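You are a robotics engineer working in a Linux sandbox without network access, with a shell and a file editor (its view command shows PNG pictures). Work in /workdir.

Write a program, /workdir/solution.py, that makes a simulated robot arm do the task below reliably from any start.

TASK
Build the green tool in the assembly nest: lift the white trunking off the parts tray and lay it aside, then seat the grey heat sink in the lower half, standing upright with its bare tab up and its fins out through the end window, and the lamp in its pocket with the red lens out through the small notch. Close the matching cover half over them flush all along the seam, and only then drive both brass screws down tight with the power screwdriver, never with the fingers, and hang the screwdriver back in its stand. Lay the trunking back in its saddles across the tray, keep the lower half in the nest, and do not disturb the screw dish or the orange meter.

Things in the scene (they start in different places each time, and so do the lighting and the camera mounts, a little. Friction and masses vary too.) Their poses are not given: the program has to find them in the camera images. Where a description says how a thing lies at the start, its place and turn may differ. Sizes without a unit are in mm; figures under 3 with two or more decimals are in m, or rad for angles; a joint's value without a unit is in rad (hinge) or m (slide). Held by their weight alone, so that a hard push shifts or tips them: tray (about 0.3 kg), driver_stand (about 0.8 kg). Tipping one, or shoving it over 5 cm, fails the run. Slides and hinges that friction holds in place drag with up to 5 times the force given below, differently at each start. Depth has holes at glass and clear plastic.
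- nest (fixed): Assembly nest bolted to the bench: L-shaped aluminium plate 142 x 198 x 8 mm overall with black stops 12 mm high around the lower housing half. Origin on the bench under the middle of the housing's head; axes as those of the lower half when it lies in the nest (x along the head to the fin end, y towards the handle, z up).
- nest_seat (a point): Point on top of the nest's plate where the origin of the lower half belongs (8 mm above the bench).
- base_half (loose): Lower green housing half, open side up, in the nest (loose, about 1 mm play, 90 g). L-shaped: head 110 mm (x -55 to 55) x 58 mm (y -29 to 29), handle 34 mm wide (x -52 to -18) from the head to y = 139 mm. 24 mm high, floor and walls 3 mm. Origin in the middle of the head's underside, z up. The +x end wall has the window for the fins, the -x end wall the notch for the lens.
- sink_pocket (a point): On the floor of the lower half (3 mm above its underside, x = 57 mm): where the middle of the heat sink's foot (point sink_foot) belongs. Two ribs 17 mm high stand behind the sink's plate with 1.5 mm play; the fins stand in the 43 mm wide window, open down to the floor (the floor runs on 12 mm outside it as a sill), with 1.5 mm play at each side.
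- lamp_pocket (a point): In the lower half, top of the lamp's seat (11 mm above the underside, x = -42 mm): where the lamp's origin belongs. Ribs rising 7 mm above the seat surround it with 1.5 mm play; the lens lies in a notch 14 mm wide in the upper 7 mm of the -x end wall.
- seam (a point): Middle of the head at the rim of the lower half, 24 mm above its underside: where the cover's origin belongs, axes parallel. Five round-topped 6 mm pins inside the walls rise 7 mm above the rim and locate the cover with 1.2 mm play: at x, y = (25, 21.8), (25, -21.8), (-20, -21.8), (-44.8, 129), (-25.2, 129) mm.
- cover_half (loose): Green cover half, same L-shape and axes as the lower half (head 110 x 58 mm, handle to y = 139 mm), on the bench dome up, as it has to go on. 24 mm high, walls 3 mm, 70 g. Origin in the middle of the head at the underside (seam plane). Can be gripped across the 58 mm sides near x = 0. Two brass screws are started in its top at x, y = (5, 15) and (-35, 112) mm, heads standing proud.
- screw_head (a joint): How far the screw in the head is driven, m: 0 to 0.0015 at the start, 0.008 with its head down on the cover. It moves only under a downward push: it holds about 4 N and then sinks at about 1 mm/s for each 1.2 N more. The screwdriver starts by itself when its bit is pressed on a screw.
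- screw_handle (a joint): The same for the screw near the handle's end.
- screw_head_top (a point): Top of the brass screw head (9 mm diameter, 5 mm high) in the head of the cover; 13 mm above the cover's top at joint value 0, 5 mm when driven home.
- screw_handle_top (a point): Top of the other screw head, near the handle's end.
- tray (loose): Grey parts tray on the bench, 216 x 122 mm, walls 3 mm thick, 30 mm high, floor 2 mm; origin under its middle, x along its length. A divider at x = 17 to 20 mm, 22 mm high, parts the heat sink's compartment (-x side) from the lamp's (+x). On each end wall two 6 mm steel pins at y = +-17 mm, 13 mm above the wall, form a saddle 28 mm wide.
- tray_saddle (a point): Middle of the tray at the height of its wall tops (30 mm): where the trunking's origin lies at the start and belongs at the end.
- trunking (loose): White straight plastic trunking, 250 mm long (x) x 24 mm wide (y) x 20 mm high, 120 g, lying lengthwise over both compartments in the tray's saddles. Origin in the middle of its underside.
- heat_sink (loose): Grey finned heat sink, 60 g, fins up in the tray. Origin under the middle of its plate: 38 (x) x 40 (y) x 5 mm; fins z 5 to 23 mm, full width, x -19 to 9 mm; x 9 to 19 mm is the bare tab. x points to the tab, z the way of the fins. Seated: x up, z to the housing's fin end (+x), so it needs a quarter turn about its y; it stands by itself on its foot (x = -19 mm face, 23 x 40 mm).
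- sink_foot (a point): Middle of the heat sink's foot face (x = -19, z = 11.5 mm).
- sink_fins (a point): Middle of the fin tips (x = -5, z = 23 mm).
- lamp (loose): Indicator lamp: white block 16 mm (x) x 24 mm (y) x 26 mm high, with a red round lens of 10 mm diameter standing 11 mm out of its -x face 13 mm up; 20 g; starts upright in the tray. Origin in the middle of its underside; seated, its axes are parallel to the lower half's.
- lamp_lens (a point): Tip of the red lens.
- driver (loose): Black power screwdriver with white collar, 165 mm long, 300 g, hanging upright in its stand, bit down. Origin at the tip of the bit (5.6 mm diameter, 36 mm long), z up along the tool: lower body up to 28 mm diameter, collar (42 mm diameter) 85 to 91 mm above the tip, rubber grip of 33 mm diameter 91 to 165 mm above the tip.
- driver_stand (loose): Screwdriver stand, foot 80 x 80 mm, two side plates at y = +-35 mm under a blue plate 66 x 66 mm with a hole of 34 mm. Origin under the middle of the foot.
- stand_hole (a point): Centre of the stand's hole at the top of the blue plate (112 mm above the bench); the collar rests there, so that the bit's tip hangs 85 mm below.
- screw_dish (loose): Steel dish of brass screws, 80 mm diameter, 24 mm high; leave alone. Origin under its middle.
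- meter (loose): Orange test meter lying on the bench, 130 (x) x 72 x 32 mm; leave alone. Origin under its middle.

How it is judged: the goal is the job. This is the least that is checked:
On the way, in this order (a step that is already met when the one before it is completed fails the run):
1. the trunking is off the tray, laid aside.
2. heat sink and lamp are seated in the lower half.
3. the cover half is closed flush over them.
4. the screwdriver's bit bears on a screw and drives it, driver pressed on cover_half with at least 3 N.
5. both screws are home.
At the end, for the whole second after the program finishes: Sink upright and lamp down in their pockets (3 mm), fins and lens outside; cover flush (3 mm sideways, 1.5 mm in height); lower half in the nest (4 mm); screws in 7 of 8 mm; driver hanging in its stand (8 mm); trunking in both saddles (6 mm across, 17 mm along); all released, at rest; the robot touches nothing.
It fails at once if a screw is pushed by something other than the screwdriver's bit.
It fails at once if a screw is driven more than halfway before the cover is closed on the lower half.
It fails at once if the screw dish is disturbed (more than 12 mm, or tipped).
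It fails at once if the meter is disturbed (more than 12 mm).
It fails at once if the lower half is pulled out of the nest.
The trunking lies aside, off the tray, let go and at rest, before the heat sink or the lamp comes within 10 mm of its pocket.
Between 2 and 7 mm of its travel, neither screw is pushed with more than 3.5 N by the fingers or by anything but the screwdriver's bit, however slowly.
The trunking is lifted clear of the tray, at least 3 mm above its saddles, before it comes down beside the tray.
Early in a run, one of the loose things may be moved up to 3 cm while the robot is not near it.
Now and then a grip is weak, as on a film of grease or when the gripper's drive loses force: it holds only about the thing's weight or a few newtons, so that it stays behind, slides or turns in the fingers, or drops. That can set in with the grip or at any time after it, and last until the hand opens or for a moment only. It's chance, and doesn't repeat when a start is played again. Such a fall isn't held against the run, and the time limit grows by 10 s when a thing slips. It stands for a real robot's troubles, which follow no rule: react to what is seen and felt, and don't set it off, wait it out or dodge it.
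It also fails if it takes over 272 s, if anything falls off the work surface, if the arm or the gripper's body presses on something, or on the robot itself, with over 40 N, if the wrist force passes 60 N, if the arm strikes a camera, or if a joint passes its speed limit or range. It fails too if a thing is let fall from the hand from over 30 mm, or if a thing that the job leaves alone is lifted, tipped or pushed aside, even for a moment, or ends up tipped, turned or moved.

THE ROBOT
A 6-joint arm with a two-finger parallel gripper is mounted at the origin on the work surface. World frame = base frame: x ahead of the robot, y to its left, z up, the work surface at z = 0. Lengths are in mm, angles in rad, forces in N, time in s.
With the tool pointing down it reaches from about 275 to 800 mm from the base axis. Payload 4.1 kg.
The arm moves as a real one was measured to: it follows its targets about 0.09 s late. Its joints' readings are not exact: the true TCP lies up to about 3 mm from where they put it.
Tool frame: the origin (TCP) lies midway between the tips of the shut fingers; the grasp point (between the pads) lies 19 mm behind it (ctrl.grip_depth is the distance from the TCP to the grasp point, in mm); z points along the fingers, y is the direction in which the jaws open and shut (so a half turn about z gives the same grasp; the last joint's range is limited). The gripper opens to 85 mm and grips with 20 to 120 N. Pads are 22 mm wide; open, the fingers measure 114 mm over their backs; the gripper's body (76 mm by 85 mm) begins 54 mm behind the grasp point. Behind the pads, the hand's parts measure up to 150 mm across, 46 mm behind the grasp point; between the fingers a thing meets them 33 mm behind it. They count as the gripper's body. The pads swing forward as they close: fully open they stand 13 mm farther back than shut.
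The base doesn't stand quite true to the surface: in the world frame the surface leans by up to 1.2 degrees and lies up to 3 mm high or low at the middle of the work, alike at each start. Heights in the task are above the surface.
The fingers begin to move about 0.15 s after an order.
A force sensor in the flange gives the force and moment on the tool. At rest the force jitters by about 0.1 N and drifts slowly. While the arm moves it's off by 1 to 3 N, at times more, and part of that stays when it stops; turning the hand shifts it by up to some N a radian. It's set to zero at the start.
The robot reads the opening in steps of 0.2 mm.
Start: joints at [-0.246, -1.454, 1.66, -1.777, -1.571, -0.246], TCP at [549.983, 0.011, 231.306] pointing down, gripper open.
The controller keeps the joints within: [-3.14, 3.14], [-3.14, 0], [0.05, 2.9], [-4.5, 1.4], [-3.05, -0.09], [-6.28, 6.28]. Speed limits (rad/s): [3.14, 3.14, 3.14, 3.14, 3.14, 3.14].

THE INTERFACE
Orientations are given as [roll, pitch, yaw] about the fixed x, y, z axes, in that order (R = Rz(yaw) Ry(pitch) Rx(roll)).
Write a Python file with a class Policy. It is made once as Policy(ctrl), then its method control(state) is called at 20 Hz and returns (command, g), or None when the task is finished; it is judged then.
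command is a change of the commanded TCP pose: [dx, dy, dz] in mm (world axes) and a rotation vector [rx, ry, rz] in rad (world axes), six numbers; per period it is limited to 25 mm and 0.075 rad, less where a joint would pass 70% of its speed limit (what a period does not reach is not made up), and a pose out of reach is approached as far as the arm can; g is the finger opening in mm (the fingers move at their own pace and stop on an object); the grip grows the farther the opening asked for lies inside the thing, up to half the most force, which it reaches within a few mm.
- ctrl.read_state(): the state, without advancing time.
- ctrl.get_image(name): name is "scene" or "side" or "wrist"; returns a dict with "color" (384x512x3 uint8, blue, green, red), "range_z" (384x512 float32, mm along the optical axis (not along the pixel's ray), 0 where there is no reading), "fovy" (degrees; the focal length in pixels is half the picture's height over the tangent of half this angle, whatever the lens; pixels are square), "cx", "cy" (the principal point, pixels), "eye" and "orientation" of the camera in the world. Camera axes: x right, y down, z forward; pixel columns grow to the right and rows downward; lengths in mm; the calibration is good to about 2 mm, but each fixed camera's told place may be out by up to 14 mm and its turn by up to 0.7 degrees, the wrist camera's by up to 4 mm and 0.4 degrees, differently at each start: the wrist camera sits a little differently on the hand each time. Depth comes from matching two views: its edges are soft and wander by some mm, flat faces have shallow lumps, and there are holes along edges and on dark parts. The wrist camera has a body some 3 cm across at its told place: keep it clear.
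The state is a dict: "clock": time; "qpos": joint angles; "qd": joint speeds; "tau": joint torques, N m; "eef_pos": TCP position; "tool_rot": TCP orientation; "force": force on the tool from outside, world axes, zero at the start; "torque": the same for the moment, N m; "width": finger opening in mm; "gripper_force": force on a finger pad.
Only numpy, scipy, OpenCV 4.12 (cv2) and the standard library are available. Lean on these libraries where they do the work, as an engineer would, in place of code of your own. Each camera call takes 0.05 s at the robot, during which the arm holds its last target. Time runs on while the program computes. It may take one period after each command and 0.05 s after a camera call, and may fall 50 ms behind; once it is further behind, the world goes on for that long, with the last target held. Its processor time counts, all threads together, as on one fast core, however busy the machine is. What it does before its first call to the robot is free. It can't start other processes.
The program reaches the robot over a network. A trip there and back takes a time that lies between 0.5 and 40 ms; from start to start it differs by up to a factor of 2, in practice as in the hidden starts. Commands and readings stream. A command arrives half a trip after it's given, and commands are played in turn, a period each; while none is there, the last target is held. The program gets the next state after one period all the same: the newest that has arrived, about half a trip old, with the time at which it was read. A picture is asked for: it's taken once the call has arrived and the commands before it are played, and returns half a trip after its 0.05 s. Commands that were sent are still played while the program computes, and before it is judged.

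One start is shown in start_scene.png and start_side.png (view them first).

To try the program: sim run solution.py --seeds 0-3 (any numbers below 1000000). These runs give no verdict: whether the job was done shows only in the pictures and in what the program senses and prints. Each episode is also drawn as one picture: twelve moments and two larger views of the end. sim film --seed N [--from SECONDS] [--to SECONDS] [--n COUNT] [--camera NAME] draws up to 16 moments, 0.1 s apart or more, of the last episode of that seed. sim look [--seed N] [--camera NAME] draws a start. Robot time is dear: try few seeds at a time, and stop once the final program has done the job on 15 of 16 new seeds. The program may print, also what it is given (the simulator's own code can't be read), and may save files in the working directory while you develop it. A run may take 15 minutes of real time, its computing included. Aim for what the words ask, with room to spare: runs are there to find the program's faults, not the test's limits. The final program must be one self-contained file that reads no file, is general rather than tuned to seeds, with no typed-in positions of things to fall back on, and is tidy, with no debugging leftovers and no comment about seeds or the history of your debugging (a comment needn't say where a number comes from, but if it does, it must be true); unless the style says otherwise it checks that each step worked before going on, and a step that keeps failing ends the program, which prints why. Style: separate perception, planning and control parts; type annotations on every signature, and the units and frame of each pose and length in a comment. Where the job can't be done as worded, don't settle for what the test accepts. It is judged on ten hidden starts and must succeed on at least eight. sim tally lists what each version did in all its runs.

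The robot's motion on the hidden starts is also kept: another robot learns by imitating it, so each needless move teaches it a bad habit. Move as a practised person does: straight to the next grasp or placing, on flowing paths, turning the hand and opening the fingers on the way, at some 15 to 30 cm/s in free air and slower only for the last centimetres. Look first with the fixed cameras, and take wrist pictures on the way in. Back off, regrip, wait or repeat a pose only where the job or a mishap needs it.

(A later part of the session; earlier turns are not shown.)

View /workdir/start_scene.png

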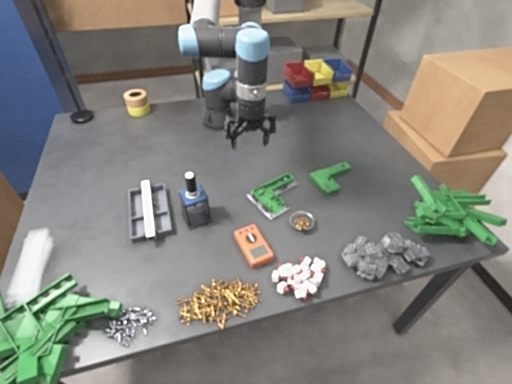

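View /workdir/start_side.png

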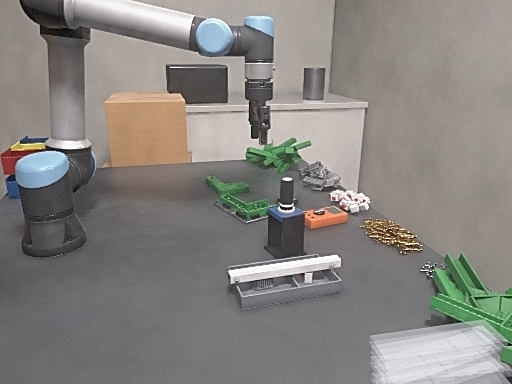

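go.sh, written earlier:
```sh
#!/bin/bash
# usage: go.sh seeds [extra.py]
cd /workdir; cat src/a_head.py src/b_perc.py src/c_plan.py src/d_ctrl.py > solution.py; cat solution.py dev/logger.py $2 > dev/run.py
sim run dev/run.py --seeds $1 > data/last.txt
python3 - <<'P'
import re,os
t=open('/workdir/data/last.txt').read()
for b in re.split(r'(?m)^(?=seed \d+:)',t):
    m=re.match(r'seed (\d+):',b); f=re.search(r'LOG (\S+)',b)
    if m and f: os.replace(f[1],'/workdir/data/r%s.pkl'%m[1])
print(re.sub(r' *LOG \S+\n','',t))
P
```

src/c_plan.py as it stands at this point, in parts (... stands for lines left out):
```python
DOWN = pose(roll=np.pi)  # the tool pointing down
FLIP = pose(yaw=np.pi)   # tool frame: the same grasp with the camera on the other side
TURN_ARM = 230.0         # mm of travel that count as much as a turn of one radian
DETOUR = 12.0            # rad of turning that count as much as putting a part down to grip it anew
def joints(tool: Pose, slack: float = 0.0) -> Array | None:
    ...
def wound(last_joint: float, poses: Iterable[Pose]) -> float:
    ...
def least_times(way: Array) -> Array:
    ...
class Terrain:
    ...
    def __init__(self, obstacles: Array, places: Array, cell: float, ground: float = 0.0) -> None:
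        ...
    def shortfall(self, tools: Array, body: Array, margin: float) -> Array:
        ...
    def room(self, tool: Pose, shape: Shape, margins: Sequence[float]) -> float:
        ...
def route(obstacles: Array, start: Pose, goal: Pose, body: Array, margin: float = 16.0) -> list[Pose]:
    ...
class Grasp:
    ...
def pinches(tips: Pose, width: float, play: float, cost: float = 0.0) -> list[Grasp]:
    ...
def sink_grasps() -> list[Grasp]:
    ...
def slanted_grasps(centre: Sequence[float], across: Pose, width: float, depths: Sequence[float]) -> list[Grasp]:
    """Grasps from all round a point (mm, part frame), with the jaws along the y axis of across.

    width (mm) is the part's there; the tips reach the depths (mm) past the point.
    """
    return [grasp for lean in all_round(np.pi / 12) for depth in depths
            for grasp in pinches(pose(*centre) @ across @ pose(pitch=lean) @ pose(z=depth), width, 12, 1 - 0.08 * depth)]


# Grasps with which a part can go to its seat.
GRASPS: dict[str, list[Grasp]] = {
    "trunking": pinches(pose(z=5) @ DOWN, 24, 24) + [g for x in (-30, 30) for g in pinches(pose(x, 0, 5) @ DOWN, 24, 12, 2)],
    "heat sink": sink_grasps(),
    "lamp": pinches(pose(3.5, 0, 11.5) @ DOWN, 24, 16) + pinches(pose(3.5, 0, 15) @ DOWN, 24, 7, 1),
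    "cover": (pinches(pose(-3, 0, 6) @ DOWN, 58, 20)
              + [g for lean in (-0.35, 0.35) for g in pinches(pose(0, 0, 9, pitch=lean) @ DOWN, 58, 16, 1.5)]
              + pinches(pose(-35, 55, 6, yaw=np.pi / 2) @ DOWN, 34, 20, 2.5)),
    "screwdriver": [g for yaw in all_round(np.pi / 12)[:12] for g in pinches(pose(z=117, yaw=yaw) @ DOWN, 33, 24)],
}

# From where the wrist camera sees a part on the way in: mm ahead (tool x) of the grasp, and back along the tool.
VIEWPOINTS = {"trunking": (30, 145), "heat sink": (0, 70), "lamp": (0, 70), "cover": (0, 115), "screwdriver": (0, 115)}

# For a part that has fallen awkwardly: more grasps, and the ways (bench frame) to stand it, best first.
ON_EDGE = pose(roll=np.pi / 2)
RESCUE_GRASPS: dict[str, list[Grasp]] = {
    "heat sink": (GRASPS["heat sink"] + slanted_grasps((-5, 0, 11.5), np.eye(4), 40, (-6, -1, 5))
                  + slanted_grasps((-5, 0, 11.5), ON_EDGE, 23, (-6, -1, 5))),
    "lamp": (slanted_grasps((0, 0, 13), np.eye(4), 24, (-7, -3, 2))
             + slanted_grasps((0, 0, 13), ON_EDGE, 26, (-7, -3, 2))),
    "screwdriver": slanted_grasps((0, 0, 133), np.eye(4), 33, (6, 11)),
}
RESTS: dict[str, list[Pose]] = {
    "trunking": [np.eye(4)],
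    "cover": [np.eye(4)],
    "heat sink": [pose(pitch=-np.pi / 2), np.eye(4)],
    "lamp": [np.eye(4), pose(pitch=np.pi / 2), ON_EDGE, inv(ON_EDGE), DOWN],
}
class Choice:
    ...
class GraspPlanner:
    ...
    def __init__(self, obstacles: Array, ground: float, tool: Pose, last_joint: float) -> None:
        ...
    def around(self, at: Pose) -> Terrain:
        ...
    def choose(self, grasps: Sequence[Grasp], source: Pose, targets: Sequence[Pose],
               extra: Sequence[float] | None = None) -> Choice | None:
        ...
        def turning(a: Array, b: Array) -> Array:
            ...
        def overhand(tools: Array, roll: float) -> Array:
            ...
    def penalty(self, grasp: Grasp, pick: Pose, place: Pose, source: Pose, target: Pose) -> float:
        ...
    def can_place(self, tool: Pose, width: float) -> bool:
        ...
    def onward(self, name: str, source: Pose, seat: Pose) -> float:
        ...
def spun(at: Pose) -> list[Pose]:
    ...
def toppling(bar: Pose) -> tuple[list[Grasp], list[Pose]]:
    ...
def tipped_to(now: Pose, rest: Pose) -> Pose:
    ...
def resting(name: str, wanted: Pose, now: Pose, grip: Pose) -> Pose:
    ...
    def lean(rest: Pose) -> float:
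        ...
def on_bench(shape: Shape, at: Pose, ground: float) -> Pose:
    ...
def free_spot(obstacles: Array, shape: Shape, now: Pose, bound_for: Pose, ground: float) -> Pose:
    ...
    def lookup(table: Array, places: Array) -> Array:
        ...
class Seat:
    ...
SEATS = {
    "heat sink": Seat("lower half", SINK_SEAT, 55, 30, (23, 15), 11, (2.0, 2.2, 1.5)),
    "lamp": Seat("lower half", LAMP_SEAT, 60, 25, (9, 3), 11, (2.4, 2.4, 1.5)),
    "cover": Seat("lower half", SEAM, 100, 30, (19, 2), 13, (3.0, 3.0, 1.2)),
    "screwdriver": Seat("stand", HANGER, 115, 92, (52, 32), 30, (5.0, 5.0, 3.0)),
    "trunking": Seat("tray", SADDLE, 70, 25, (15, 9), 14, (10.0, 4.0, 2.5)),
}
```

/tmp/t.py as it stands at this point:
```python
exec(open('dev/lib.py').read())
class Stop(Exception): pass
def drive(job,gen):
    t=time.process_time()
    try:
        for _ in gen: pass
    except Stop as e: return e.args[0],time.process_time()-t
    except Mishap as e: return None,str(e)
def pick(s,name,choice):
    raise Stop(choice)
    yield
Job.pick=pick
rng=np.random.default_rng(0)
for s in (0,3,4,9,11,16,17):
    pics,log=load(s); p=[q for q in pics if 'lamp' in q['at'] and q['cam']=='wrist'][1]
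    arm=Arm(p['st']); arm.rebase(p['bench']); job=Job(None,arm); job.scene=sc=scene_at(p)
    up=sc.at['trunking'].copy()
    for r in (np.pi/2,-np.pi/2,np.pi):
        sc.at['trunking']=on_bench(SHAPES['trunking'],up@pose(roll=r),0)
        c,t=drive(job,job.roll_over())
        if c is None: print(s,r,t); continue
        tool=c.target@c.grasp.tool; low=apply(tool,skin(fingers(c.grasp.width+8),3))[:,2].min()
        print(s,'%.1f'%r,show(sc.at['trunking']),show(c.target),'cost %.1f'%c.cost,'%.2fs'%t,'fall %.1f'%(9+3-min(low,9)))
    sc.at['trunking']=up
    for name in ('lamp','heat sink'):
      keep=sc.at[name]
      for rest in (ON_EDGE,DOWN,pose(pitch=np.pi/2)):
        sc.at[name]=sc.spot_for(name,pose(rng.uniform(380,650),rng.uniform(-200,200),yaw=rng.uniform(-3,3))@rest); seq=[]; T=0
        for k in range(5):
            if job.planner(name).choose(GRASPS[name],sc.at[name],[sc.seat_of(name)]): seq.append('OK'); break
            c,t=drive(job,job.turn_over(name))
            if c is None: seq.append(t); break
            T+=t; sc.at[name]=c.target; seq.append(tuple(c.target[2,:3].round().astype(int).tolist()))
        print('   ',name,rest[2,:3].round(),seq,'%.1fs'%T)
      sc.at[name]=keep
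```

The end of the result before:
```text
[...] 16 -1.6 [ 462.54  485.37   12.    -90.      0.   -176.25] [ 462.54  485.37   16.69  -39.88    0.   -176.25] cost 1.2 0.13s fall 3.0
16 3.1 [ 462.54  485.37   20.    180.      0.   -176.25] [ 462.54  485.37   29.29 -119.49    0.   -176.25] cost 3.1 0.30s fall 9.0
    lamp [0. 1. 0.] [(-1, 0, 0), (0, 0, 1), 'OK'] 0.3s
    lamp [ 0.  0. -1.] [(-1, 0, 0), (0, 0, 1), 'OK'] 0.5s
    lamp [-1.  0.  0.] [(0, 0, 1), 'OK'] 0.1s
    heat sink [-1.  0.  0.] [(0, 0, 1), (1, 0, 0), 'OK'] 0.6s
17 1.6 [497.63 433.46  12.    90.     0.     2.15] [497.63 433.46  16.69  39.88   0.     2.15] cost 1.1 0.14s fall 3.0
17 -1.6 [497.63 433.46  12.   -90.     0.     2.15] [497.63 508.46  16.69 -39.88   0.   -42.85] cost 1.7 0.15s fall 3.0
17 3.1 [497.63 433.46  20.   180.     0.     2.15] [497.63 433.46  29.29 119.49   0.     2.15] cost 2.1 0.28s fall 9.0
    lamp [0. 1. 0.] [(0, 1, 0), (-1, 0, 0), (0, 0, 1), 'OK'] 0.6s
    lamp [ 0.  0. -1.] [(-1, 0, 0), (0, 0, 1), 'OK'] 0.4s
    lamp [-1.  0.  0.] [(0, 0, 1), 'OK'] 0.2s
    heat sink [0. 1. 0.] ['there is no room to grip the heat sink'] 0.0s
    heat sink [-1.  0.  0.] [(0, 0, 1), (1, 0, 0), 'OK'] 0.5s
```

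```bash
cd /workdir && python3 - <<'E'
exec(open('dev/ed.py').read())
F('c_plan.py').r('''"heat sink": [pose(pitch=-np.pi / 2), np.eye(4)],''','''"heat sink": [pose(pitch=-np.pi / 2), np.eye(4), DOWN, ON_EDGE, inv(ON_EDGE)],''')
E
(echo "WANT={'trunking':(0.6,1.0),'heat sink':(0.6,2.0),'screwdriver':(1.1,2.2)}"; cat dev/inject.py) > dev/inj.py; dev/go.sh 5-8 dev/inj.py
```

```text
seed 5: ran (65.53 s, 0.92 s of it while the program computed)
  peaks (forces smoothed over 0.04 s; joint_speed as a share of its limit): {'wrist_N': 30.92, 'joint_speed': 0.42}
  printed:
          INJECT drop trunking t=4.9 [ 545.74 -283.25   67.9 ]
          t=5.07 grip force 0.0 width 26.2 trunking
      5.4 s  mishap: the trunking slipped out of the fingers
          t=5.38 grip force 0.0 width 19.0 None
          identify trunking 6706 [ 551.15 -176.05   20.09  179.18   -0.05   -8.22] 0.84
          RECOGNISE trunking True [ 551.18 -176.06    0.1    -0.      0.     -8.21]
      6.6 s  done: lay the trunking aside
          INJECT drop heat sink t=12.4 [ 531.6  -222.01   86.08]
          t=12.58 grip force 0.0 width 42.0 heat sink
     12.8 s  mishap: the heat sink slipped out of the fingers
          t=12.83 grip force 0.0 width 35.0 None
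          identify heat sink 2333 [ 529.46 -117.97    0.15   -0.24   -8.65   90.56] 0.8
          RECOGNISE heat sink True [ 529.15 -118.45   -0.52    0.      0.     92.57]
     22.3 s  done: seat the heat sink
     30.5 s  done: seat the lamp
     39.5 s  done: close the cover
          INJECT drop screwdriver t=44.5 [548.06  26.06 205.33]
          t=44.71 grip force 0.0 width 35.4 screwdriver
          t=44.91 grip force 58.6 width 31.8 screwdriver
     55.8 s  done: drive the screws and hang the screwdriver
     63.8 s  done: lay the trunking back
seed 6: stopped at 282.01 s: out of time (282.01 s, 8.32 s of it while the program computed)
  peaks (forces smoothed over 0.04 s; joint_speed as a share of its limit): {'wrist_N': 28.14, 'joint_speed': 0.54}
  printed:
          INJECT drop trunking t=4.4 [ 440.36 -263.26   67.62]
          t=4.61 grip force 0.0 width 26.0 trunking
      5.2 s  mishap: the trunking slipped out of the fingers
          t=5.17 grip force 0.0 width 19.0 None
          identify trunking 6153 [ 443.34 -374.66   13.13  -88.2    -0.04 -172.9 ] 0.83
          RECOGNISE trunking True [ 445.66 -394.19   13.41   90.      0.   -172.92]
      6.4 s  done: lay the trunking aside
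          INJECT drop heat sink t=12.7 [ 520.95 -107.84   92.5 ]
          t=12.88 grip force 0.0 width 41.8 heat sink
     13.1 s  mishap: the heat sink slipped out of the fingers
          t=13.12 grip force 0.0 width 35.0 None
          identify heat sink 3166 [ 601.37 -100.43   23.39 -179.55   -0.06  143.99] 0.84
          RECOGNISE heat sink True [ 601.36 -100.47   23.39  180.      0.    143.94]
          identify heat sink 3987 [ 573.74 -115.88   21.36  178.87   54.4  -170.54] 0.53
          RECOGNISE heat sink True [ 573.74 -115.88   21.36  178.87   54.4  -170.54]
     43.2 s  done: seat the heat sink
     50.0 s  done: seat the lamp
     61.0 s  done: close the cover
          INJECT drop screwdriver t=65.3 [610.77  46.64 245.42]
          t=65.53 grip force 0.0 width 35.0 screwdriver
     65.7 s  mishap: the grip on the screwdriver is too weak to push with
     65.8 s  mishap: the screwdriver slipped out of the fingers
          t=65.83 grip force 0.0 width 28.1 None
          RECOGNISE screwdriver False [563.95   5.32   0.03  -0.18  -0.75  -3.58]
          identify screwdriver 4866 [ 236.06  184.22   24.74  -92.76   -0.11 -127.52] 0.8
          RECOGNISE screwdriver True [236.06 184.22  24.74 180.   -87.24 -37.53]
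     93.8 s  done: drive the screws and hang the screwdriver
          identify trunking 6971 [ 445.78 -395.38    1.48   -0.76    0.02    7.37] 0.85
          RECOGNISE trunking True [ 445.75 -395.14   21.48  180.      0.      7.36]
          identify trunking 6898 [ 444.23 -379.65   21.39 -179.63   -0.03 -172.28] 0.85
          RECOGNISE trunking True [ 444.19 -379.66   21.39 -180.      0.   -172.28]
          identify trunking 6954 [ 442.83 -364.41    1.45    1.04   -0.04 -171.85] 0.84
          RECOGNISE trunking True [ 442.75 -364.07   21.45 -180.      0.   -171.84]
          identify trunking 7044 [ 440.84 -348.42   21.32  179.27    0.03    8.76] 0.85
          RECOGNISE trunking True [ 440.82 -348.44   21.31  180.      0.      8.77]
          t=133.82 grip force 19.9 width 23.3 trunking
    133.9 s  mishap: the grip on the trunking is weak
          t=135.12 grip force 4.2 width 23.8 None
          identify trunking 6962 [ 437.94 -348.35   21.31 -179.36    0.01 -170.81] 0.83
          RECOGNISE trunking True [ 438.81 -348.22   21.32 -180.      0.   -170.82]
          identify trunking 7021 [ 440.27 -346.14    1.36   -0.62    0.04    9.15] 0.84
          RECOGNISE trunking True [ 440.21 -345.94   21.37  180.      0.      9.14]
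          identify trunking 7051 [ 438.47 -345.13   21.34 -179.48   -0.02 -170.57] 0.86
          RECOGNISE trunking True [ 438.43 -345.15   21.34 -180.      0.   -170.57]
          identify trunking 6962 [ 436.53 -344.71    1.29   -0.32    0.03    9.69] 0.86
          RECOGNISE trunking True [ 436.46 -344.45   21.29  180.      0.      9.77]
          identify trunking 6853 [ 449.46 -344.11    1.27    0.57    0.01 -169.81] 0.85
          RECOGNISE trunking True [ 449.44 -343.92   21.27  180.      0.   -169.82]
    179.1 s  mishap: the trunking cannot be brought into a good grip
          identify trunking 6317 [ 479.33 -338.77   21.31 -179.28    0.05 -169.63] 0.81
          RECOGNISE trunking True [ 486.84 -337.41   21.32  180.      0.   -169.63]
          identify trunking 7011 [ 499.22 -337.2     1.3     0.63   -0.02 -169.21] 0.82
          RECOGNISE trunking True [ 499.16 -336.98   21.29  180.      0.   -169.19]
          identify trunking 7004 [ 497.03 -336.72    1.32   -0.59   -0.01   11.26] 0.87
          RECOGNISE trunking True [ 497.01 -336.52   21.33  180.      0.     11.26]
          identify trunking 6991 [ 494.28 -336.39    1.28   -0.8     0.03   11.69] 0.83
          RECOGNISE trunking True [ 494.19 -336.12   21.29  180.      0.     11.69]
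          identify trunking 6845 [ 506.8  -335.66   21.29 -179.36   -0.01 -167.97] 0.86
          RECOGNISE trunking True [ 506.78 -335.67   21.29  180.      0.   -167.96]
    223.4 s  mishap: the trunking cannot be brought into a good grip
          identify trunking 6979 [ 503.71 -335.24   21.25 -179.38   -0.02 -167.55] 0.85
          RECOGNISE trunking True [ 503.67 -335.26   21.25 -180.      0.   -167.55]
          identify trunking 7035 [ 501.07 -335.17    1.33   -0.63    0.07   12.85] 0.86
          RECOGNISE trunking True [ 500.96 -334.97   21.34  180.      0.     12.86]
          identify trunking 6949 [ 513.38 -334.61    1.31   -0.86    0.02   13.17] 0.84
          RECOGNISE trunking True [ 513.15 -334.4    21.31  180.      0.     13.16]
          identify trunking 6866 [ 509.83 -334.38    1.24    0.63    0.   -166.48] 0.84
          RECOGNISE trunking True [ 509.89 -334.13   21.25  180.      0.   -166.47]
          identify trunking 6959 [ 506.86 -333.84    1.28   -0.19    0.     13.89] 0.84
          RECOGNISE trunking True [ 506.82 -333.78   21.28  180.      0.     13.89]
    267.5 s  mishap: the trunking cannot be brought into a good grip
          identify trunking 6920 [ 518.65 -333.37   21.28  179.9     0.04   14.15] 0.85
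          RECOGNISE trunking True [ 518.61 -333.38   21.28  180.      0.     14.15]
seed 7: stopped at 282.01 s: out of time (282.01 s, 8.13 s of it while the program computed)
  peaks (forces smoothed over 0.04 s; joint_speed as a share of its limit): {'wrist_N': 41.37, 'joint_speed': 0.52}
  printed:
          INJECT drop trunking t=4.9 [445.83 419.84  76.23]
          t=5.12 grip force 0.0 width 26.2 trunking
      5.6 s  mishap: the trunking slipped out of the fingers
          t=5.63 grip force 0.0 width 19.0 None
          identify trunking 6147 [449.81 546.49  11.4  -89.24  -0.04 176.55] 0.83
          RECOGNISE trunking True [449.76 546.63  11.54 -90.     0.   176.54]
      6.9 s  done: lay the trunking aside
          INJECT drop heat sink t=12.2 [341.56 296.17  84.01]
          t=12.39 grip force 0.0 width 42.2 heat sink
     12.6 s  mishap: the heat sink slipped out of the fingers
          t=12.64 grip force 0.0 width 35.0 None
          identify heat sink 2825 [309.59 234.9   -0.99  -1.03  -0.58 116.84] 0.83
          RECOGNISE heat sink True [309.25 234.76  -0.97   0.     0.   116.97]
     22.1 s  done: seat the heat sink
     30.6 s  done: seat the lamp
     39.7 s  done: close the cover
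          INJECT drop screwdriver t=44.1 [483.2  -26.47 223.58]
          t=44.31 grip force 0.0 width 35.4 screwdriver
          t=44.51 grip force 57.3 width 31.6 screwdriver
     44.6 s  mishap: the hand ran into something
          t=46.37 grip force 25.6 width 32.3 screwdriver
          t=46.42 grip force 61.2 width 31.3 screwdriver
     68.8 s  done: drive the screws and hang the screwdriver
          identify trunking 6724 [ 357.79  547.88   19.21 -178.61   -0.35   41.86] 0.84
          RECOGNISE trunking True [358.24 548.33  19.15 180.     0.    41.87]
          identify trunking 6798 [368.38 535.97  -0.7    0.39  -0.41  42.74] 0.84
          RECOGNISE trunking True [368.85 536.24  19.25 180.     0.    42.74]
          identify trunking 6829 [ 364.49  538.74   -0.75   -0.2     0.39 -136.19] 0.85
          RECOGNISE trunking True [ 364.92  539.03   19.2  -180.      0.   -136.2 ]
          identify trunking 6747 [ 359.11  528.1    -0.79   -0.26    0.39 -135.5 ] 0.84
          RECOGNISE trunking True [ 359.58  528.45   19.16  180.      0.   -135.5 ]
          identify trunking 6773 [355.64 516.18  -0.74   0.53  -0.37  45.64] 0.84
          RECOGNISE trunking True [356.09 516.41  19.22 180.     0.    45.63]
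    113.5 s  mishap: the trunking cannot be brought into a good grip
          identify trunking 6711 [ 355.59  499.72   19.2  -179.86   -0.32    2.54] 0.83
          RECOGNISE trunking True [356.2  499.74  19.18 180.     0.     2.53]
          identify trunking 6808 [ 355.91  486.29   -0.79   -0.7     0.33 -176.83] 0.86
          RECOGNISE trunking True [ 356.42  486.11   19.16  180.      0.   -176.82]
          identify trunking 6812 [371.49 487.82  -0.73   0.88  -0.32   3.78] 0.83
          RECOGNISE trunking True [371.84 487.56  19.22 180.     0.     3.77]
          t=145.87 grip force 12.0 width 23.6 trunking
          t=146.27 grip force 8.4 width 23.6 None
          identify trunking 6881 [355.93 488.95  -0.74   0.09  -0.34   4.41] 0.85
          RECOGNISE trunking True [357.56 489.05  19.22 180.     0.     4.41]
          identify trunking 6776 [ 357.95  490.64   -0.79   -0.87    0.38 -174.98] 0.86
          RECOGNISE trunking True [ 358.46  490.44   19.19 -180.      0.   -174.96]
    157.6 s  mishap: the trunking cannot be brought into a good grip
          identify trunking 6840 [ 358.77  491.74   19.2  -179.87   -0.36    5.69] 0.82
          RECOGNISE trunking True [359.44 491.83  19.17 180.     0.     5.68]
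          identify trunking 6819 [375.03 493.16  19.24 179.92  -0.35   6.3 ] 0.83
          RECOGNISE trunking True [375.55 493.22  19.19 180.     0.     6.3 ]
          identify trunking 6806 [ 376.35  494.42   19.24 -179.6    -0.34    6.93] 0.85
          RECOGNISE trunking True [376.9  494.5   19.21 180.     0.     6.92]
          identify trunking 6875 [ 377.56  495.82   19.24  179.16    0.32 -172.47] 0.84
          RECOGNISE trunking True [ 378.19  495.91   19.23 -180.      0.   -172.47]
          identify trunking 6863 [ 380.76  497.44   19.26  179.57    0.35 -171.81] 0.84
          RECOGNISE trunking True [ 381.35  497.54   19.2   180.      0.   -171.82]
    201.3 s  mishap: the trunking cannot be brought into a good grip
          identify trunking 6771 [ 382.59  498.9    19.27 -179.31   -0.37    8.84] 0.85
          RECOGNISE trunking True [383.26 499.02  19.23 180.     0.     8.82]
          identify trunking 6845 [ 384.54  500.35   19.3   179.69    0.39 -170.55] 0.87
          RECOGNISE trunking True [ 385.22  500.46   19.26 -180.      0.   -170.54]
          identify trunking 6841 [ 386.53  501.82   19.31  179.74    0.36 -169.92] 0.85
          RECOGNISE trunking True [ 387.04  501.9    19.25  180.      0.   -169.92]
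          identify trunking 6880 [386.67 503.08  -0.68   0.47  -0.33  10.68] 0.86
          RECOGNISE trunking True [389.31 503.38  19.27 180.     0.    10.67]
          identify trunking 6810 [391.12 504.86  -0.69   0.32  -0.36  11.29] 0.84
          RECOGNISE trunking True [391.56 504.84  19.25 180.     0.    11.29]
    244.9 s  mishap: the trunking cannot be brought into a good grip
          identify trunking 6839 [ 393.31  506.35   -0.62   -0.51    0.34 -168.08] 0.84
          RECOGNISE trunking True [ 393.95  506.3    19.33 -180.      0.   -168.09]
          t=257.43 grip force 21.8 width 23.1 trunking
          t=259.93 grip force 15.8 width 23.5 None
          identify trunking 6726 [ 395.42  504.84   19.32 -179.67   -0.39   12.84] 0.84
          RECOGNISE trunking True [397.24 505.26  19.25 180.     0.    12.82]
          identify trunking 6803 [ 399.62  506.7    19.33 -179.49   -0.42   13.4 ] 0.86
          RECOGNISE trunking True [400.37 506.85  19.28 180.     0.    13.41]
          identify trunking 6789 [ 402.52  508.23   19.38 -179.41   -0.39   14.08] 0.84
          RECOGNISE trunking True [403.4  508.47  19.36 180.     0.    14.06]
seed 8: stopped at 58.22 s: the force at the wrist passed 60 N (58.22 s, 0.89 s of it while the program computed)
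  peaks (forces smoothed over 0.04 s; joint_speed as a share of its limit): {'wrist_N': 63.33, 'joint_speed': 0.54}
  printed:
          INJECT drop trunking t=4.8 [ 418.2  -208.16   66.58]
          t=5.09 grip force 0.0 width 26.5 trunking
      5.3 s  mishap: the trunking slipped out of the fingers
          t=5.34 grip force 0.0 width 19.0 None
          identify trunking 6974 [ 432.19 -104.37   19.71 -178.53   -0.04   -5.81] 0.86
          RECOGNISE trunking True [ 432.27 -104.29   19.7   180.      0.     -5.8 ]
      6.6 s  done: lay the trunking aside
          INJECT drop heat sink t=13.0 [495.02 -97.21  95.65]
          t=13.22 grip force 0.0 width 41.8 heat sink
     13.5 s  mishap: the heat sink slipped out of the fingers
          t=13.47 grip force 0.0 width 35.0 None
          identify heat sink 1859 [ 589.06  -74.99   17.96 -174.79   62.28   -1.96] 0.79
          RECOGNISE heat sink True [ 589.06  -74.99   17.96 -174.79   62.28   -1.96]
     33.9 s  done: seat the heat sink
     41.3 s  done: seat the lamp
     51.7 s  mishap: the cover catches on the lower half
     58.2 s  mishap: the hand ran into something
seed 5 drawn, picture: /workdir/pics/film_44_5.png
seed 6 drawn, picture: /workdir/pics/film_44_6.png
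seed 7 drawn, picture: /workdir/pics/film_44_7.png
seed 8 drawn, picture: /workdir/pics/film_44_8.png
4 run
```

```bash
cd /workdir && ls data/*.pkl | grep run_; cat > /tmp/t.py <<'E'
exec(open('dev/lib.py').read())
E
sim film --seed 8 --from 44 --to 58.2 --n 12 --camera wrist
```

View /workdir/pics/film_44_8.png

```text
picture: /workdir/pics/part_1_8.png
```

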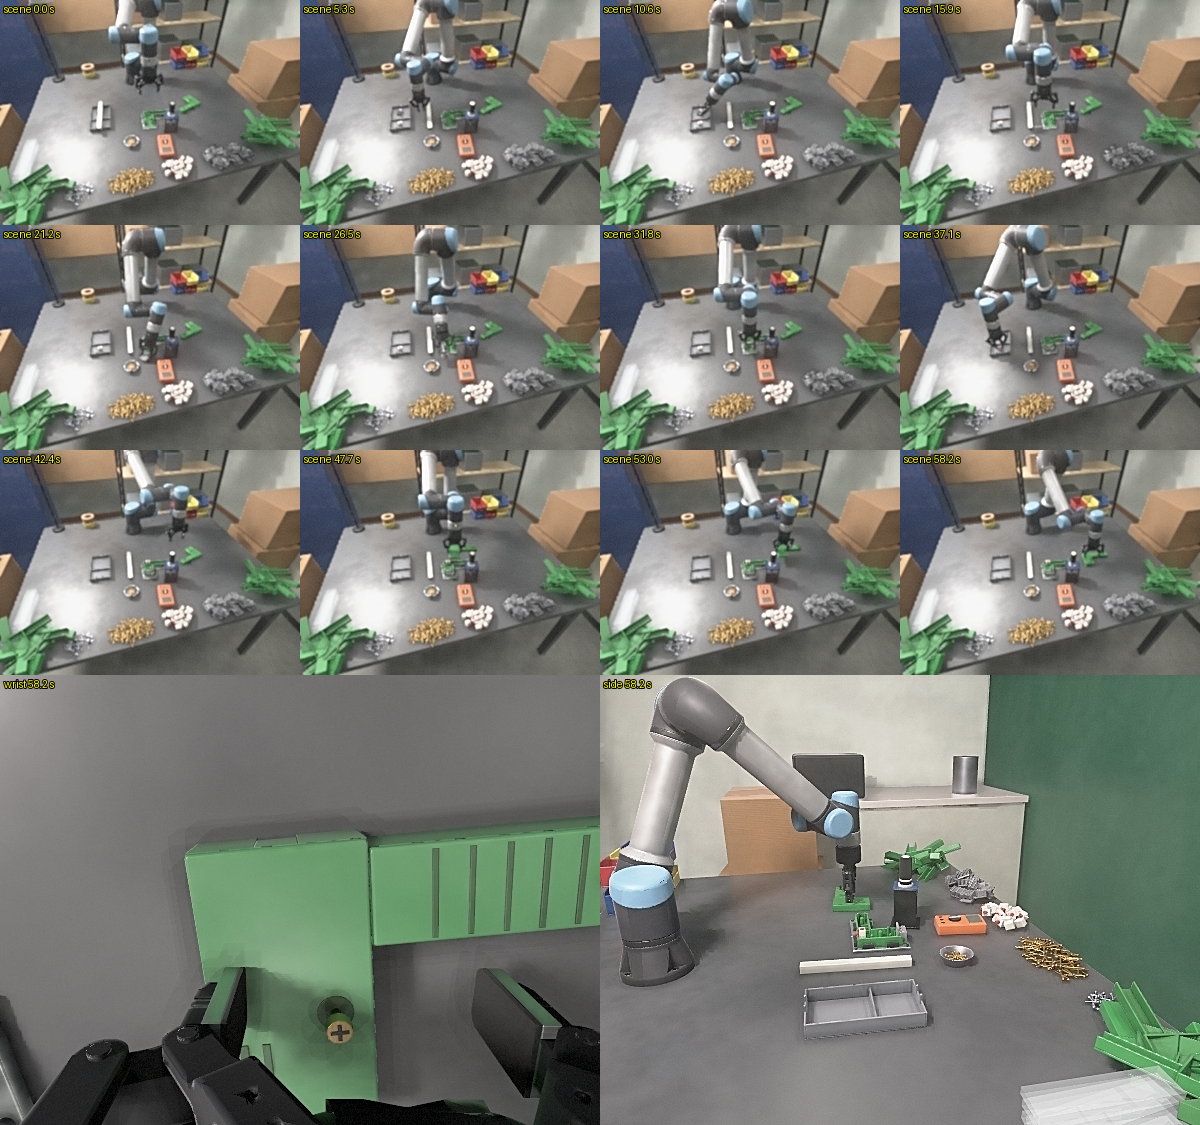

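View /workdir/pics/part_1_8.png

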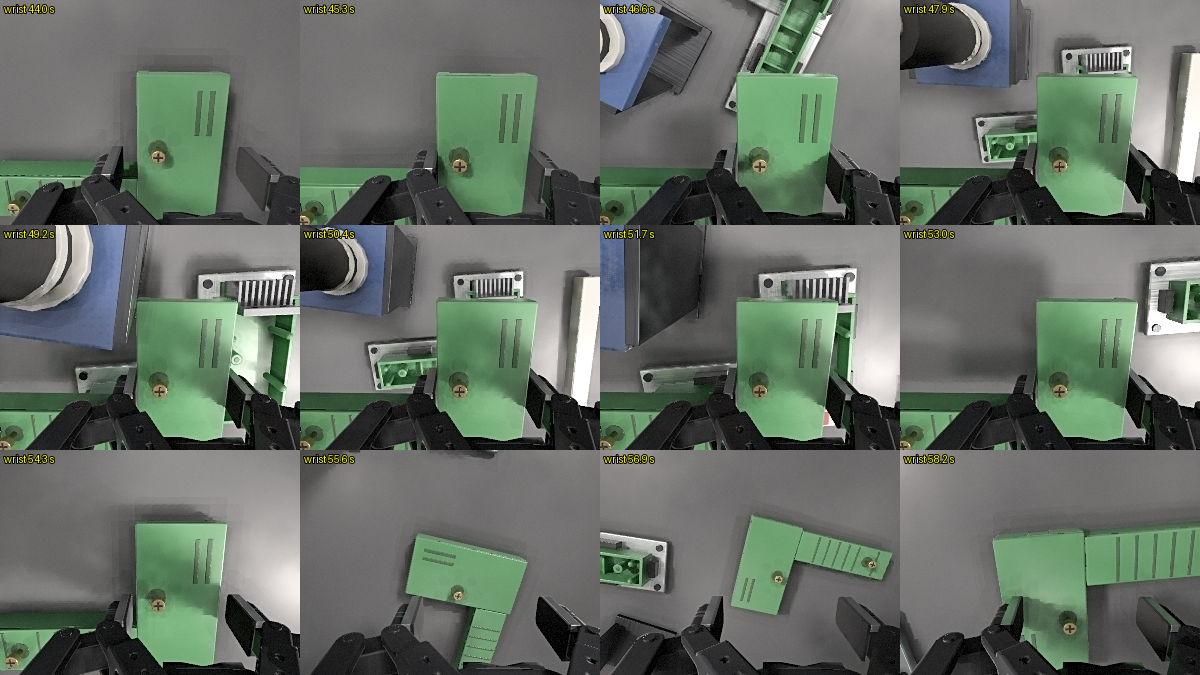

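```bash
cd /workdir && cat > /tmp/t.py <<'E'
exec(open('dev/lib.py').read())
pics,log=load(8)
p=[q for q in pics if q['load'] and q['load'][0]=='cover'][-1]
p0=[q for q in pics if 'lamp' in q['at']][0]
sc=scene_at(p); sc.at['cover']=p0['at']['cover']
print({k:show(v) for k,v in sc.at.items()})
for g in GRASPS['cover'][:2]:
    arm=Arm(p['st']); arm.bench=p['bench']; start=raised(sc.at['cover']@g.tool,22); arm.sent=start; arm.hold(start); arm.opening=53
    job=Job(None,arm); job.scene=sc; job.load=Load('cover',inv(g.tool),58,start,start)
    job.travel(raised(sc.seat_of('cover')@g.tool,100)); last=joints(start)
    while arm.queue:
        c=arm.command(); q=joints(arm.sent); print(show(arm.sent),'%.1f %.3f'%(np.linalg.norm(c[:3]),np.linalg.norm(c[3:])),q,None if q is None else np.abs(np.angle(np.exp(1j*(q-last)))).max()/.05); last=q if q is not None else last
    print()
for s in (5,):
    pics,log=load(s); B=pics[-1]['bench']
    S=np.array([l['sent'][:3,3] for l in log]); T=np.array([apply(inv(B),np.array(l['st']['eef_pos'])) for l in log]); print(S[-1]-T[-1])
E
python3 /tmp/t.py
```

```text
{'stand': array([603.35, 117.13,   0.36,   0.  ,   0.  , -11.8 ]), 'screwdriver': array([603.35, 117.13,  27.36,   0.  ,   0.  , -21.18]), 'trunking': array([ 415.8 , -193.27,   -0.08,   -0.  ,    0.  ,  178.67]), 'tray': array([ 416.08, -289.1 ,   -0.5 ,    0.  ,    0.  ,   -3.66]), 'nest': array([507.82,   7.19,   0.4 ,   0.  ,   0.  ,  -5.51]), 'cover': array([ 403.68,  345.2 ,    0.  ,    0.  ,    0.  , -158.35]), 'lower half': array([507.82,   7.19,   8.4 ,   0.  ,   0.  ,  -5.51]), 'heat sink': array([552.89,   1.9 ,  29.88, 175.31, -90.  ,   0.  ]), 'lamp': array([466.27,  10.34,  19.19,   0.  ,   0.  ,  -4.48])}
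[ 406.52  346.14   23.46  180.      0.   -158.28] 0.2 0.001 [ 0.45 -1.25  2.01 -2.33 -1.57 -3.07] 0.03281389201163165
[ 406.73  345.39   23.85  180.      0.   -157.94] 0.9 0.006 [ 0.45 -1.26  2.01 -2.33 -1.57 -3.08] 0.14871424442294945
[ 407.26  343.57   24.81 -180.      0.   -157.12] 2.1 0.014 [ 0.45 -1.26  2.01 -2.33 -1.57 -3.09] 0.3592437482794608
[ 408.19  340.36   26.48  180.      0.   -155.67] 3.7 0.025 [ 0.44 -1.26  2.02 -2.32 -1.57 -3.13] 0.6321106011351496
[ 409.53  335.78   28.87  180.      0.   -153.6 ] 5.3 0.036 [ 0.43 -1.27  2.02 -2.32 -1.57  3.11] 0.9061339647852987
[ 411.17  330.12   31.78 -180.      0.   -151.05] 6.6 0.045 [ 0.42 -1.28  2.02 -2.31 -1.57  3.06] 1.1193245748306777
[ 412.98  323.87   34.97  180.      0.   -148.23] 7.2 0.049 [ 0.41 -1.29  2.03 -2.31 -1.57  2.99] 1.2380796237828395
[ 414.85  317.45   38.19  180.      0.   -145.33] 7.4 0.051 [ 0.39 -1.3   2.03 -2.3  -1.57  2.93] 1.2736129349563803
[ 416.71  311.02   41.37 -180.      0.   -142.43] 7.4 0.051 [ 0.38 -1.31  2.04 -2.29 -1.57  2.87] 1.2763928772792532
[ 418.58  304.59   44.5  -180.      0.   -139.53] 7.4 0.051 [ 0.37 -1.32  2.04 -2.29 -1.57  2.8 ] 1.279100858255795
[ 420.45  298.15   47.59 -180.      0.   -136.63] 7.4 0.051 [ 0.35 -1.33  2.04 -2.28 -1.57  2.74] 1.281722688425431
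[ 422.32  291.71   50.62  180.      0.   -133.72] 7.4 0.051 [ 0.34 -1.34  2.04 -2.27 -1.57  2.67] 1.2842596228061876
[ 424.19  285.26   53.61  180.      0.   -130.81] 7.3 0.051 [ 0.33 -1.35  2.05 -2.26 -1.57  2.61] 1.28671207921105
[ 426.06  278.8    56.54 -180.      0.   -127.9 ] 7.3 0.051 [ 0.31 -1.36  2.05 -2.26 -1.57  2.55] 1.2890674949852787
[ 427.94  272.34   59.43 -180.      0.   -124.99] 7.3 0.051 [ 0.3  -1.37  2.05 -2.25 -1.57  2.48] 1.2913264609712272
[ 429.82  265.88   62.27 -180.      0.   -122.07] 7.3 0.051 [ 0.29 -1.38  2.05 -2.24 -1.57  2.42] 1.2934889021209628
[ 431.69  259.41   65.06 -180.      0.   -119.15] 7.3 0.051 [ 0.27 -1.39  2.05 -2.24 -1.57  2.35] 1.2955442993513877
[ 433.57  252.94   67.8  -180.      0.   -116.23] 7.3 0.051 [ 0.26 -1.4   2.06 -2.23 -1.57  2.29] 1.297492660494255
[ 435.45  246.46   70.49  180.      0.   -113.31] 7.3 0.051 [ 0.24 -1.4   2.06 -2.22 -1.57  2.22] 1.2993330902908884
[ 437.34  239.98   73.13 -180.      0.   -110.39] 7.2 0.051 [ 0.23 -1.41  2.06 -2.22 -1.57  2.16] 1.30105915960808
[ 439.22  233.49   75.72  180.      0.   -107.46] 7.2 0.051 [ 0.22 -1.42  2.06 -2.21 -1.57  2.09] 1.3026697405951815
[ 441.1   227.     78.26 -180.      0.   -104.53] 7.2 0.051 [ 0.2  -1.43  2.06 -2.2  -1.57  2.03] 1.3041600226637762
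[ 442.99  220.5    80.75 -180.      0.   -101.6 ] 7.2 0.051 [ 0.19 -1.43  2.06 -2.2  -1.57  1.96] 1.3055271126104584
[ 444.88  214.     83.19 -180.      0.    -98.67] 7.2 0.051 [ 0.17 -1.44  2.06 -2.19 -1.57  1.9 ] 1.30677026694491
[ 446.77  207.49   85.58 -180.      0.    -95.73] 7.2 0.051 [ 0.16 -1.44  2.06 -2.18 -1.57  1.83] 1.3078835824578139
[ 448.66  200.99   87.92 -180.      0.    -92.8 ] 7.2 0.051 [ 0.15 -1.45  2.06 -2.18 -1.57  1.76] 1.308868741413467
[450.55 194.47  90.21 180.     0.   -89.86] 7.2 0.051 [ 0.13 -1.46  2.06 -2.17 -1.57  1.7 ] 1.3097263780873103
[ 452.44  187.95   92.45 -180.      0.    -86.92] 7.1 0.051 [ 0.12 -1.46  2.06 -2.16 -1.57  1.63] 1.3104498921543375
[454.33 181.43  94.64 180.     0.   -83.98] 7.1 0.051 [ 0.1  -1.47  2.05 -2.16 -1.57  1.57] 1.3110412334290622
[456.23 174.91  96.77 180.     0.   -81.03] 7.1 0.051 [ 0.09 -1.47  2.05 -2.15 -1.57  1.5 ] 1.3115013993850866
[458.12 168.38  98.86 180.     0.   -78.09] 7.1 0.051 [ 0.07 -1.48  2.05 -2.15 -1.57  1.44] 1.311825656373386
[460.02 161.84 100.89 180.     0.   -75.14] 7.1 0.051 [ 0.06 -1.48  2.05 -2.14 -1.57  1.37] 1.3120163486937475
[461.92 155.31 102.87 180.     0.   -72.19] 7.1 0.051 [ 0.05 -1.48  2.05 -2.14 -1.57  1.31] 1.312074933605163
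[ 463.81  148.77  104.81 -180.      0.    -69.24] 7.1 0.051 [ 0.03 -1.49  2.05 -2.13 -1.57  1.24] 1.3119984891248528
[465.71 142.22 106.68 180.     0.   -66.29] 7.1 0.052 [ 0.02 -1.49  2.04 -2.12 -1.57  1.17] 1.3117898316971388
[467.61 135.68 108.51 180.     0.   -63.34] 7.1 0.052 [ 0.   -1.49  2.04 -2.12 -1.57  1.11] 1.3114509256653673
[469.52 129.13 110.29 180.     0.   -60.38] 7.0 0.052 [-0.01 -1.49  2.04 -2.11 -1.57  1.04] 1.3109805575713507
[471.42 122.57 112.01 180.     0.   -57.43] 7.0 0.052 [-0.02 -1.5   2.03 -2.11 -1.57  0.98] 1.3103820402489388
[473.32 116.02 113.68 180.     0.   -54.47] 7.0 0.052 [-0.04 -1.5   2.03 -2.1  -1.57  0.91] 1.3096578405966344
[475.23 109.46 115.3  180.     0.   -51.51] 7.0 0.052 [-0.05 -1.5   2.03 -2.1  -1.57  0.85] 1.3088083031523312
[477.13 102.9  116.87 180.     0.   -48.55] 7.0 0.052 [-0.07 -1.5   2.02 -2.1  -1.57  0.78] 1.307837209091185
[479.04  96.33 118.39 180.     0.   -45.59] 7.0 0.052 [-0.08 -1.5   2.02 -2.09 -1.57  0.72] 1.3067474742879037
[480.94  89.76 119.85 180.     0.   -42.63] 7.0 0.052 [-0.09 -1.5   2.02 -2.09 -1.57  0.65] 1.3055408093828036
[482.85  83.19 121.26 180.     0.   -39.66] 7.0 0.052 [-0.11 -1.5   2.01 -2.08 -1.57  0.59] 1.304221389846194
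[484.76  76.62 122.62 180.     0.   -36.7 ] 7.0 0.052 [-0.12 -1.5   2.01 -2.08 -1.57  0.52] 1.3027924856203854
[486.67  70.04 123.92 180.     0.   -33.73] 7.0 0.052 [-0.13 -1.5   2.   -2.08 -1.57  0.46] 1.3012569507735172
[488.58  63.47 125.18 180.     0.   -30.76] 7.0 0.052 [-0.15 -1.5   2.   -2.07 -1.57  0.39] 1.2996192455591626
[490.49  56.89 126.38 180.     0.   -27.8 ] 7.0 0.052 [-0.16 -1.5   2.   -2.07 -1.57  0.33] 1.297882869228073
[492.4   50.3  127.52 180.     0.   -24.83] 6.9 0.052 [-0.17 -1.5   1.99 -2.06 -1.57  0.26] 1.2960515795163297
[494.31  43.72 128.62 180.     0.   -21.86] 6.9 0.052 [-0.19 -1.5   1.99 -2.06 -1.57  0.2 ] 1.2941299896611846
[496.22  37.13 129.66 180.     0.   -18.88] 6.9 0.052 [-0.2  -1.49  1.98 -2.06 -1.57  0.13] 1.2921216871144263
[498.13  30.54 130.65 180.     0.   -15.91] 6.9 0.052 [-0.21 -1.49  1.98 -2.05 -1.57  0.07] 1.2900310240055426

[406.52 346.14  23.46 180.     0.    21.72] 0.2 0.001 [ 0.45 -1.25  2.01 -2.33 -1.57  0.07] 0.03281389201162721
[406.73 345.39  23.85 180.     0.    22.06] 0.9 0.006 [ 0.45 -1.26  2.01 -2.33 -1.57  0.07] 0.14871424442295167
[407.26 343.57  24.81 180.     0.    22.88] 2.1 0.014 [ 0.45 -1.26  2.01 -2.33 -1.57  0.05] 0.3592437482794633
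[408.19 340.36  26.48 180.     0.    24.33] 3.7 0.025 [ 0.44 -1.26  2.02 -2.32 -1.57  0.02] 0.6321106011351494
[409.53 335.78  28.87 180.     0.    26.4 ] 5.3 0.036 [ 0.43 -1.27  2.02 -2.32 -1.57 -0.03] 0.9061339647852892
[411.17 330.12  31.78 180.    -0.    28.95] 6.6 0.045 [ 0.42 -1.28  2.02 -2.31 -1.57 -0.09] 1.1193245748306802
[412.98 323.87  34.97 180.     0.    31.77] 7.2 0.049 [ 0.41 -1.29  2.03 -2.31 -1.57 -0.15] 1.2380796237828422
[414.85 317.45  38.19 180.     0.    34.67] 7.4 0.051 [ 0.39 -1.3   2.03 -2.3  -1.57 -0.21] 1.2736129349563907
[416.71 311.02  41.37 180.     0.    37.57] 7.4 0.051 [ 0.38 -1.31  2.04 -2.29 -1.57 -0.28] 1.2763928772792466
[418.58 304.59  44.5  180.     0.    40.47] 7.4 0.051 [ 0.37 -1.32  2.04 -2.29 -1.57 -0.34] 1.2791008582558006
[420.45 298.15  47.59 180.     0.    43.37] 7.4 0.051 [ 0.35 -1.33  2.04 -2.28 -1.57 -0.4 ] 1.2817226884254374
[422.32 291.71  50.62 180.     0.    46.28] 7.4 0.051 [ 0.34 -1.34  2.04 -2.27 -1.57 -0.47] 1.284259622806172
[424.19 285.26  53.61 180.     0.    49.19] 7.3 0.051 [ 0.33 -1.35  2.05 -2.26 -1.57 -0.53] 1.2867120792110522
[ 426.06  278.8    56.54 -180.      0.     52.1 ] 7.3 0.051 [ 0.31 -1.36  2.05 -2.26 -1.57 -0.6 ] 1.2890674949852787
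[427.94 272.34  59.43 180.     0.    55.01] 7.3 0.051 [ 0.3  -1.37  2.05 -2.25 -1.57 -0.66] 1.2913264609712383
[429.82 265.88  62.27 180.     0.    57.93] 7.3 0.051 [ 0.29 -1.38  2.05 -2.24 -1.57 -0.73] 1.293488902120954
[431.69 259.41  65.06 180.     0.    60.85] 7.3 0.051 [ 0.27 -1.39  2.05 -2.24 -1.57 -0.79] 1.29554429935139
[433.57 252.94  67.8  180.     0.    63.77] 7.3 0.051 [ 0.26 -1.4   2.06 -2.23 -1.57 -0.86] 1.2974926604942505
[435.45 246.46  70.49 180.     0.    66.69] 7.3 0.051 [ 0.24 -1.4   2.06 -2.22 -1.57 -0.92] 1.2993330902909017
[437.34 239.98  73.13 180.     0.    69.61] 7.2 0.051 [ 0.23 -1.41  2.06 -2.22 -1.57 -0.99] 1.3010591596080692
[439.22 233.49  75.72 180.     0.    72.54] 7.2 0.051 [ 0.22 -1.42  2.06 -2.21 -1.57 -1.05] 1.3026697405952015
[441.1  227.    78.26 180.     0.    75.47] 7.2 0.051 [ 0.2  -1.43  2.06 -2.2  -1.57 -1.12] 1.3041600226637495
[442.99 220.5   80.75 180.     0.    78.4 ] 7.2 0.051 [ 0.19 -1.43  2.06 -2.2  -1.57 -1.18] 1.3055271126104762
[444.88 214.    83.19 180.     0.    81.33] 7.2 0.051 [ 0.17 -1.44  2.06 -2.19 -1.57 -1.25] 1.3067702669449055
[446.77 207.49  85.58 180.     0.    84.27] 7.2 0.051 [ 0.16 -1.44  2.06 -2.18 -1.57 -1.31] 1.3078835824578228
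[ 448.66  200.99   87.92 -180.      0.     87.2 ] 7.2 0.051 [ 0.15 -1.45  2.06 -2.18 -1.57 -1.38] 1.308868741413467
[ 450.55  194.47   90.21 -180.      0.     90.14] 7.2 0.051 [ 0.13 -1.46  2.06 -2.17 -1.57 -1.44] 1.3097263780873059
[452.44 187.95  92.45 180.     0.    93.08] 7.1 0.051 [ 0.12 -1.46  2.06 -2.16 -1.57 -1.51] 1.3104498921543462
[454.33 181.43  94.64 180.     0.    96.02] 7.1 0.051 [ 0.1  -1.47  2.05 -2.16 -1.57 -1.57] 1.3110412334290533
[456.23 174.91  96.77 180.     0.    98.97] 7.1 0.051 [ 0.09 -1.47  2.05 -2.15 -1.57 -1.64] 1.3115013993850866
[458.12 168.38  98.86 180.     0.   101.91] 7.1 0.051 [ 0.07 -1.48  2.05 -2.15 -1.57 -1.7 ] 1.3118256563733905
[460.02 161.84 100.89 180.     0.   104.86] 7.1 0.051 [ 0.06 -1.48  2.05 -2.14 -1.57 -1.77] 1.312016348693743
[461.92 155.31 102.87 180.     0.   107.81] 7.1 0.051 [ 0.05 -1.48  2.05 -2.14 -1.57 -1.84] 1.3120749336051585
[ 463.81  148.77  104.81 -180.      0.    110.76] 7.1 0.051 [ 0.03 -1.49  2.05 -2.13 -1.57 -1.9 ] 1.3119984891248437
[ 465.71  142.22  106.68 -180.      0.    113.71] 7.1 0.052 [ 0.02 -1.49  2.04 -2.12 -1.57 -1.97] 1.3117898316971388
[467.61 135.68 108.51 180.     0.   116.66] 7.1 0.052 [ 0.   -1.49  2.04 -2.12 -1.57 -2.03] 1.3114509256653806
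[469.52 129.13 110.29 180.     0.   119.62] 7.0 0.052 [-0.01 -1.49  2.04 -2.11 -1.57 -2.1 ] 1.3109805575713462
[ 471.42  122.57  112.01 -180.      0.    122.57] 7.0 0.052 [-0.02 -1.5   2.03 -2.11 -1.57 -2.16] 1.310382040248941
[473.32 116.02 113.68 180.     0.   125.53] 7.0 0.052 [-0.04 -1.5   2.03 -2.1  -1.57 -2.23] 1.309657840596632
[475.23 109.46 115.3  180.     0.   128.49] 7.0 0.052 [-0.05 -1.5   2.03 -2.1  -1.57 -2.29] 1.308808303152329
[477.13 102.9  116.87 180.     0.   131.45] 7.0 0.052 [-0.07 -1.5   2.02 -2.1  -1.57 -2.36] 1.3078372090911916
[479.04  96.33 118.39 180.     0.   134.41] 7.0 0.052 [-0.08 -1.5   2.02 -2.09 -1.57 -2.43] 1.3067474742878993
[480.94  89.76 119.85 180.     0.   137.37] 7.0 0.052 [-0.09 -1.5   2.02 -2.09 -1.57 -2.49] 1.3055408093828103
[ 482.85   83.19  121.26 -180.      0.    140.34] 7.0 0.052 [-0.11 -1.5   2.01 -2.08 -1.57 -2.56] 1.3042213898461874
[484.76  76.62 122.62 180.     0.   143.3 ] 7.0 0.052 [-0.12 -1.5   2.01 -2.08 -1.57 -2.62] 1.3027924856203916
[486.67  70.04 123.92 180.     0.   146.27] 7.0 0.052 [-0.13 -1.5   2.   -2.08 -1.57 -2.69] 1.3012569507735083
[488.58  63.47 125.18 180.     0.   149.24] 7.0 0.052 [-0.15 -1.5   2.   -2.07 -1.57 -2.75] 1.2996192455591693
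[ 490.49   56.89  126.38 -180.      0.    152.2 ] 7.0 0.052 [-0.16 -1.5   2.   -2.07 -1.57 -2.82] 1.2978828692280775
[492.4   50.3  127.52 180.     0.   155.17] 6.9 0.052 [-0.17 -1.5   1.99 -2.06 -1.57 -2.88] 1.2960515795163285
[494.31  43.72 128.62 180.     0.   158.14] 6.9 0.052 [-0.19 -1.5   1.99 -2.06 -1.57 -2.95] 1.2941299896611813
[ 496.22   37.13  129.66 -180.      0.    161.12] 6.9 0.052 [-0.2  -1.49  1.98 -2.06 -1.57 -3.01] 1.2921216871144292
[ 498.13   30.54  130.65 -180.      0.    164.09] 6.9 0.052 [-0.21 -1.49  1.98 -2.05 -1.57 -3.07] 1.290031024005529

[0.01 0.01 0.01]
```

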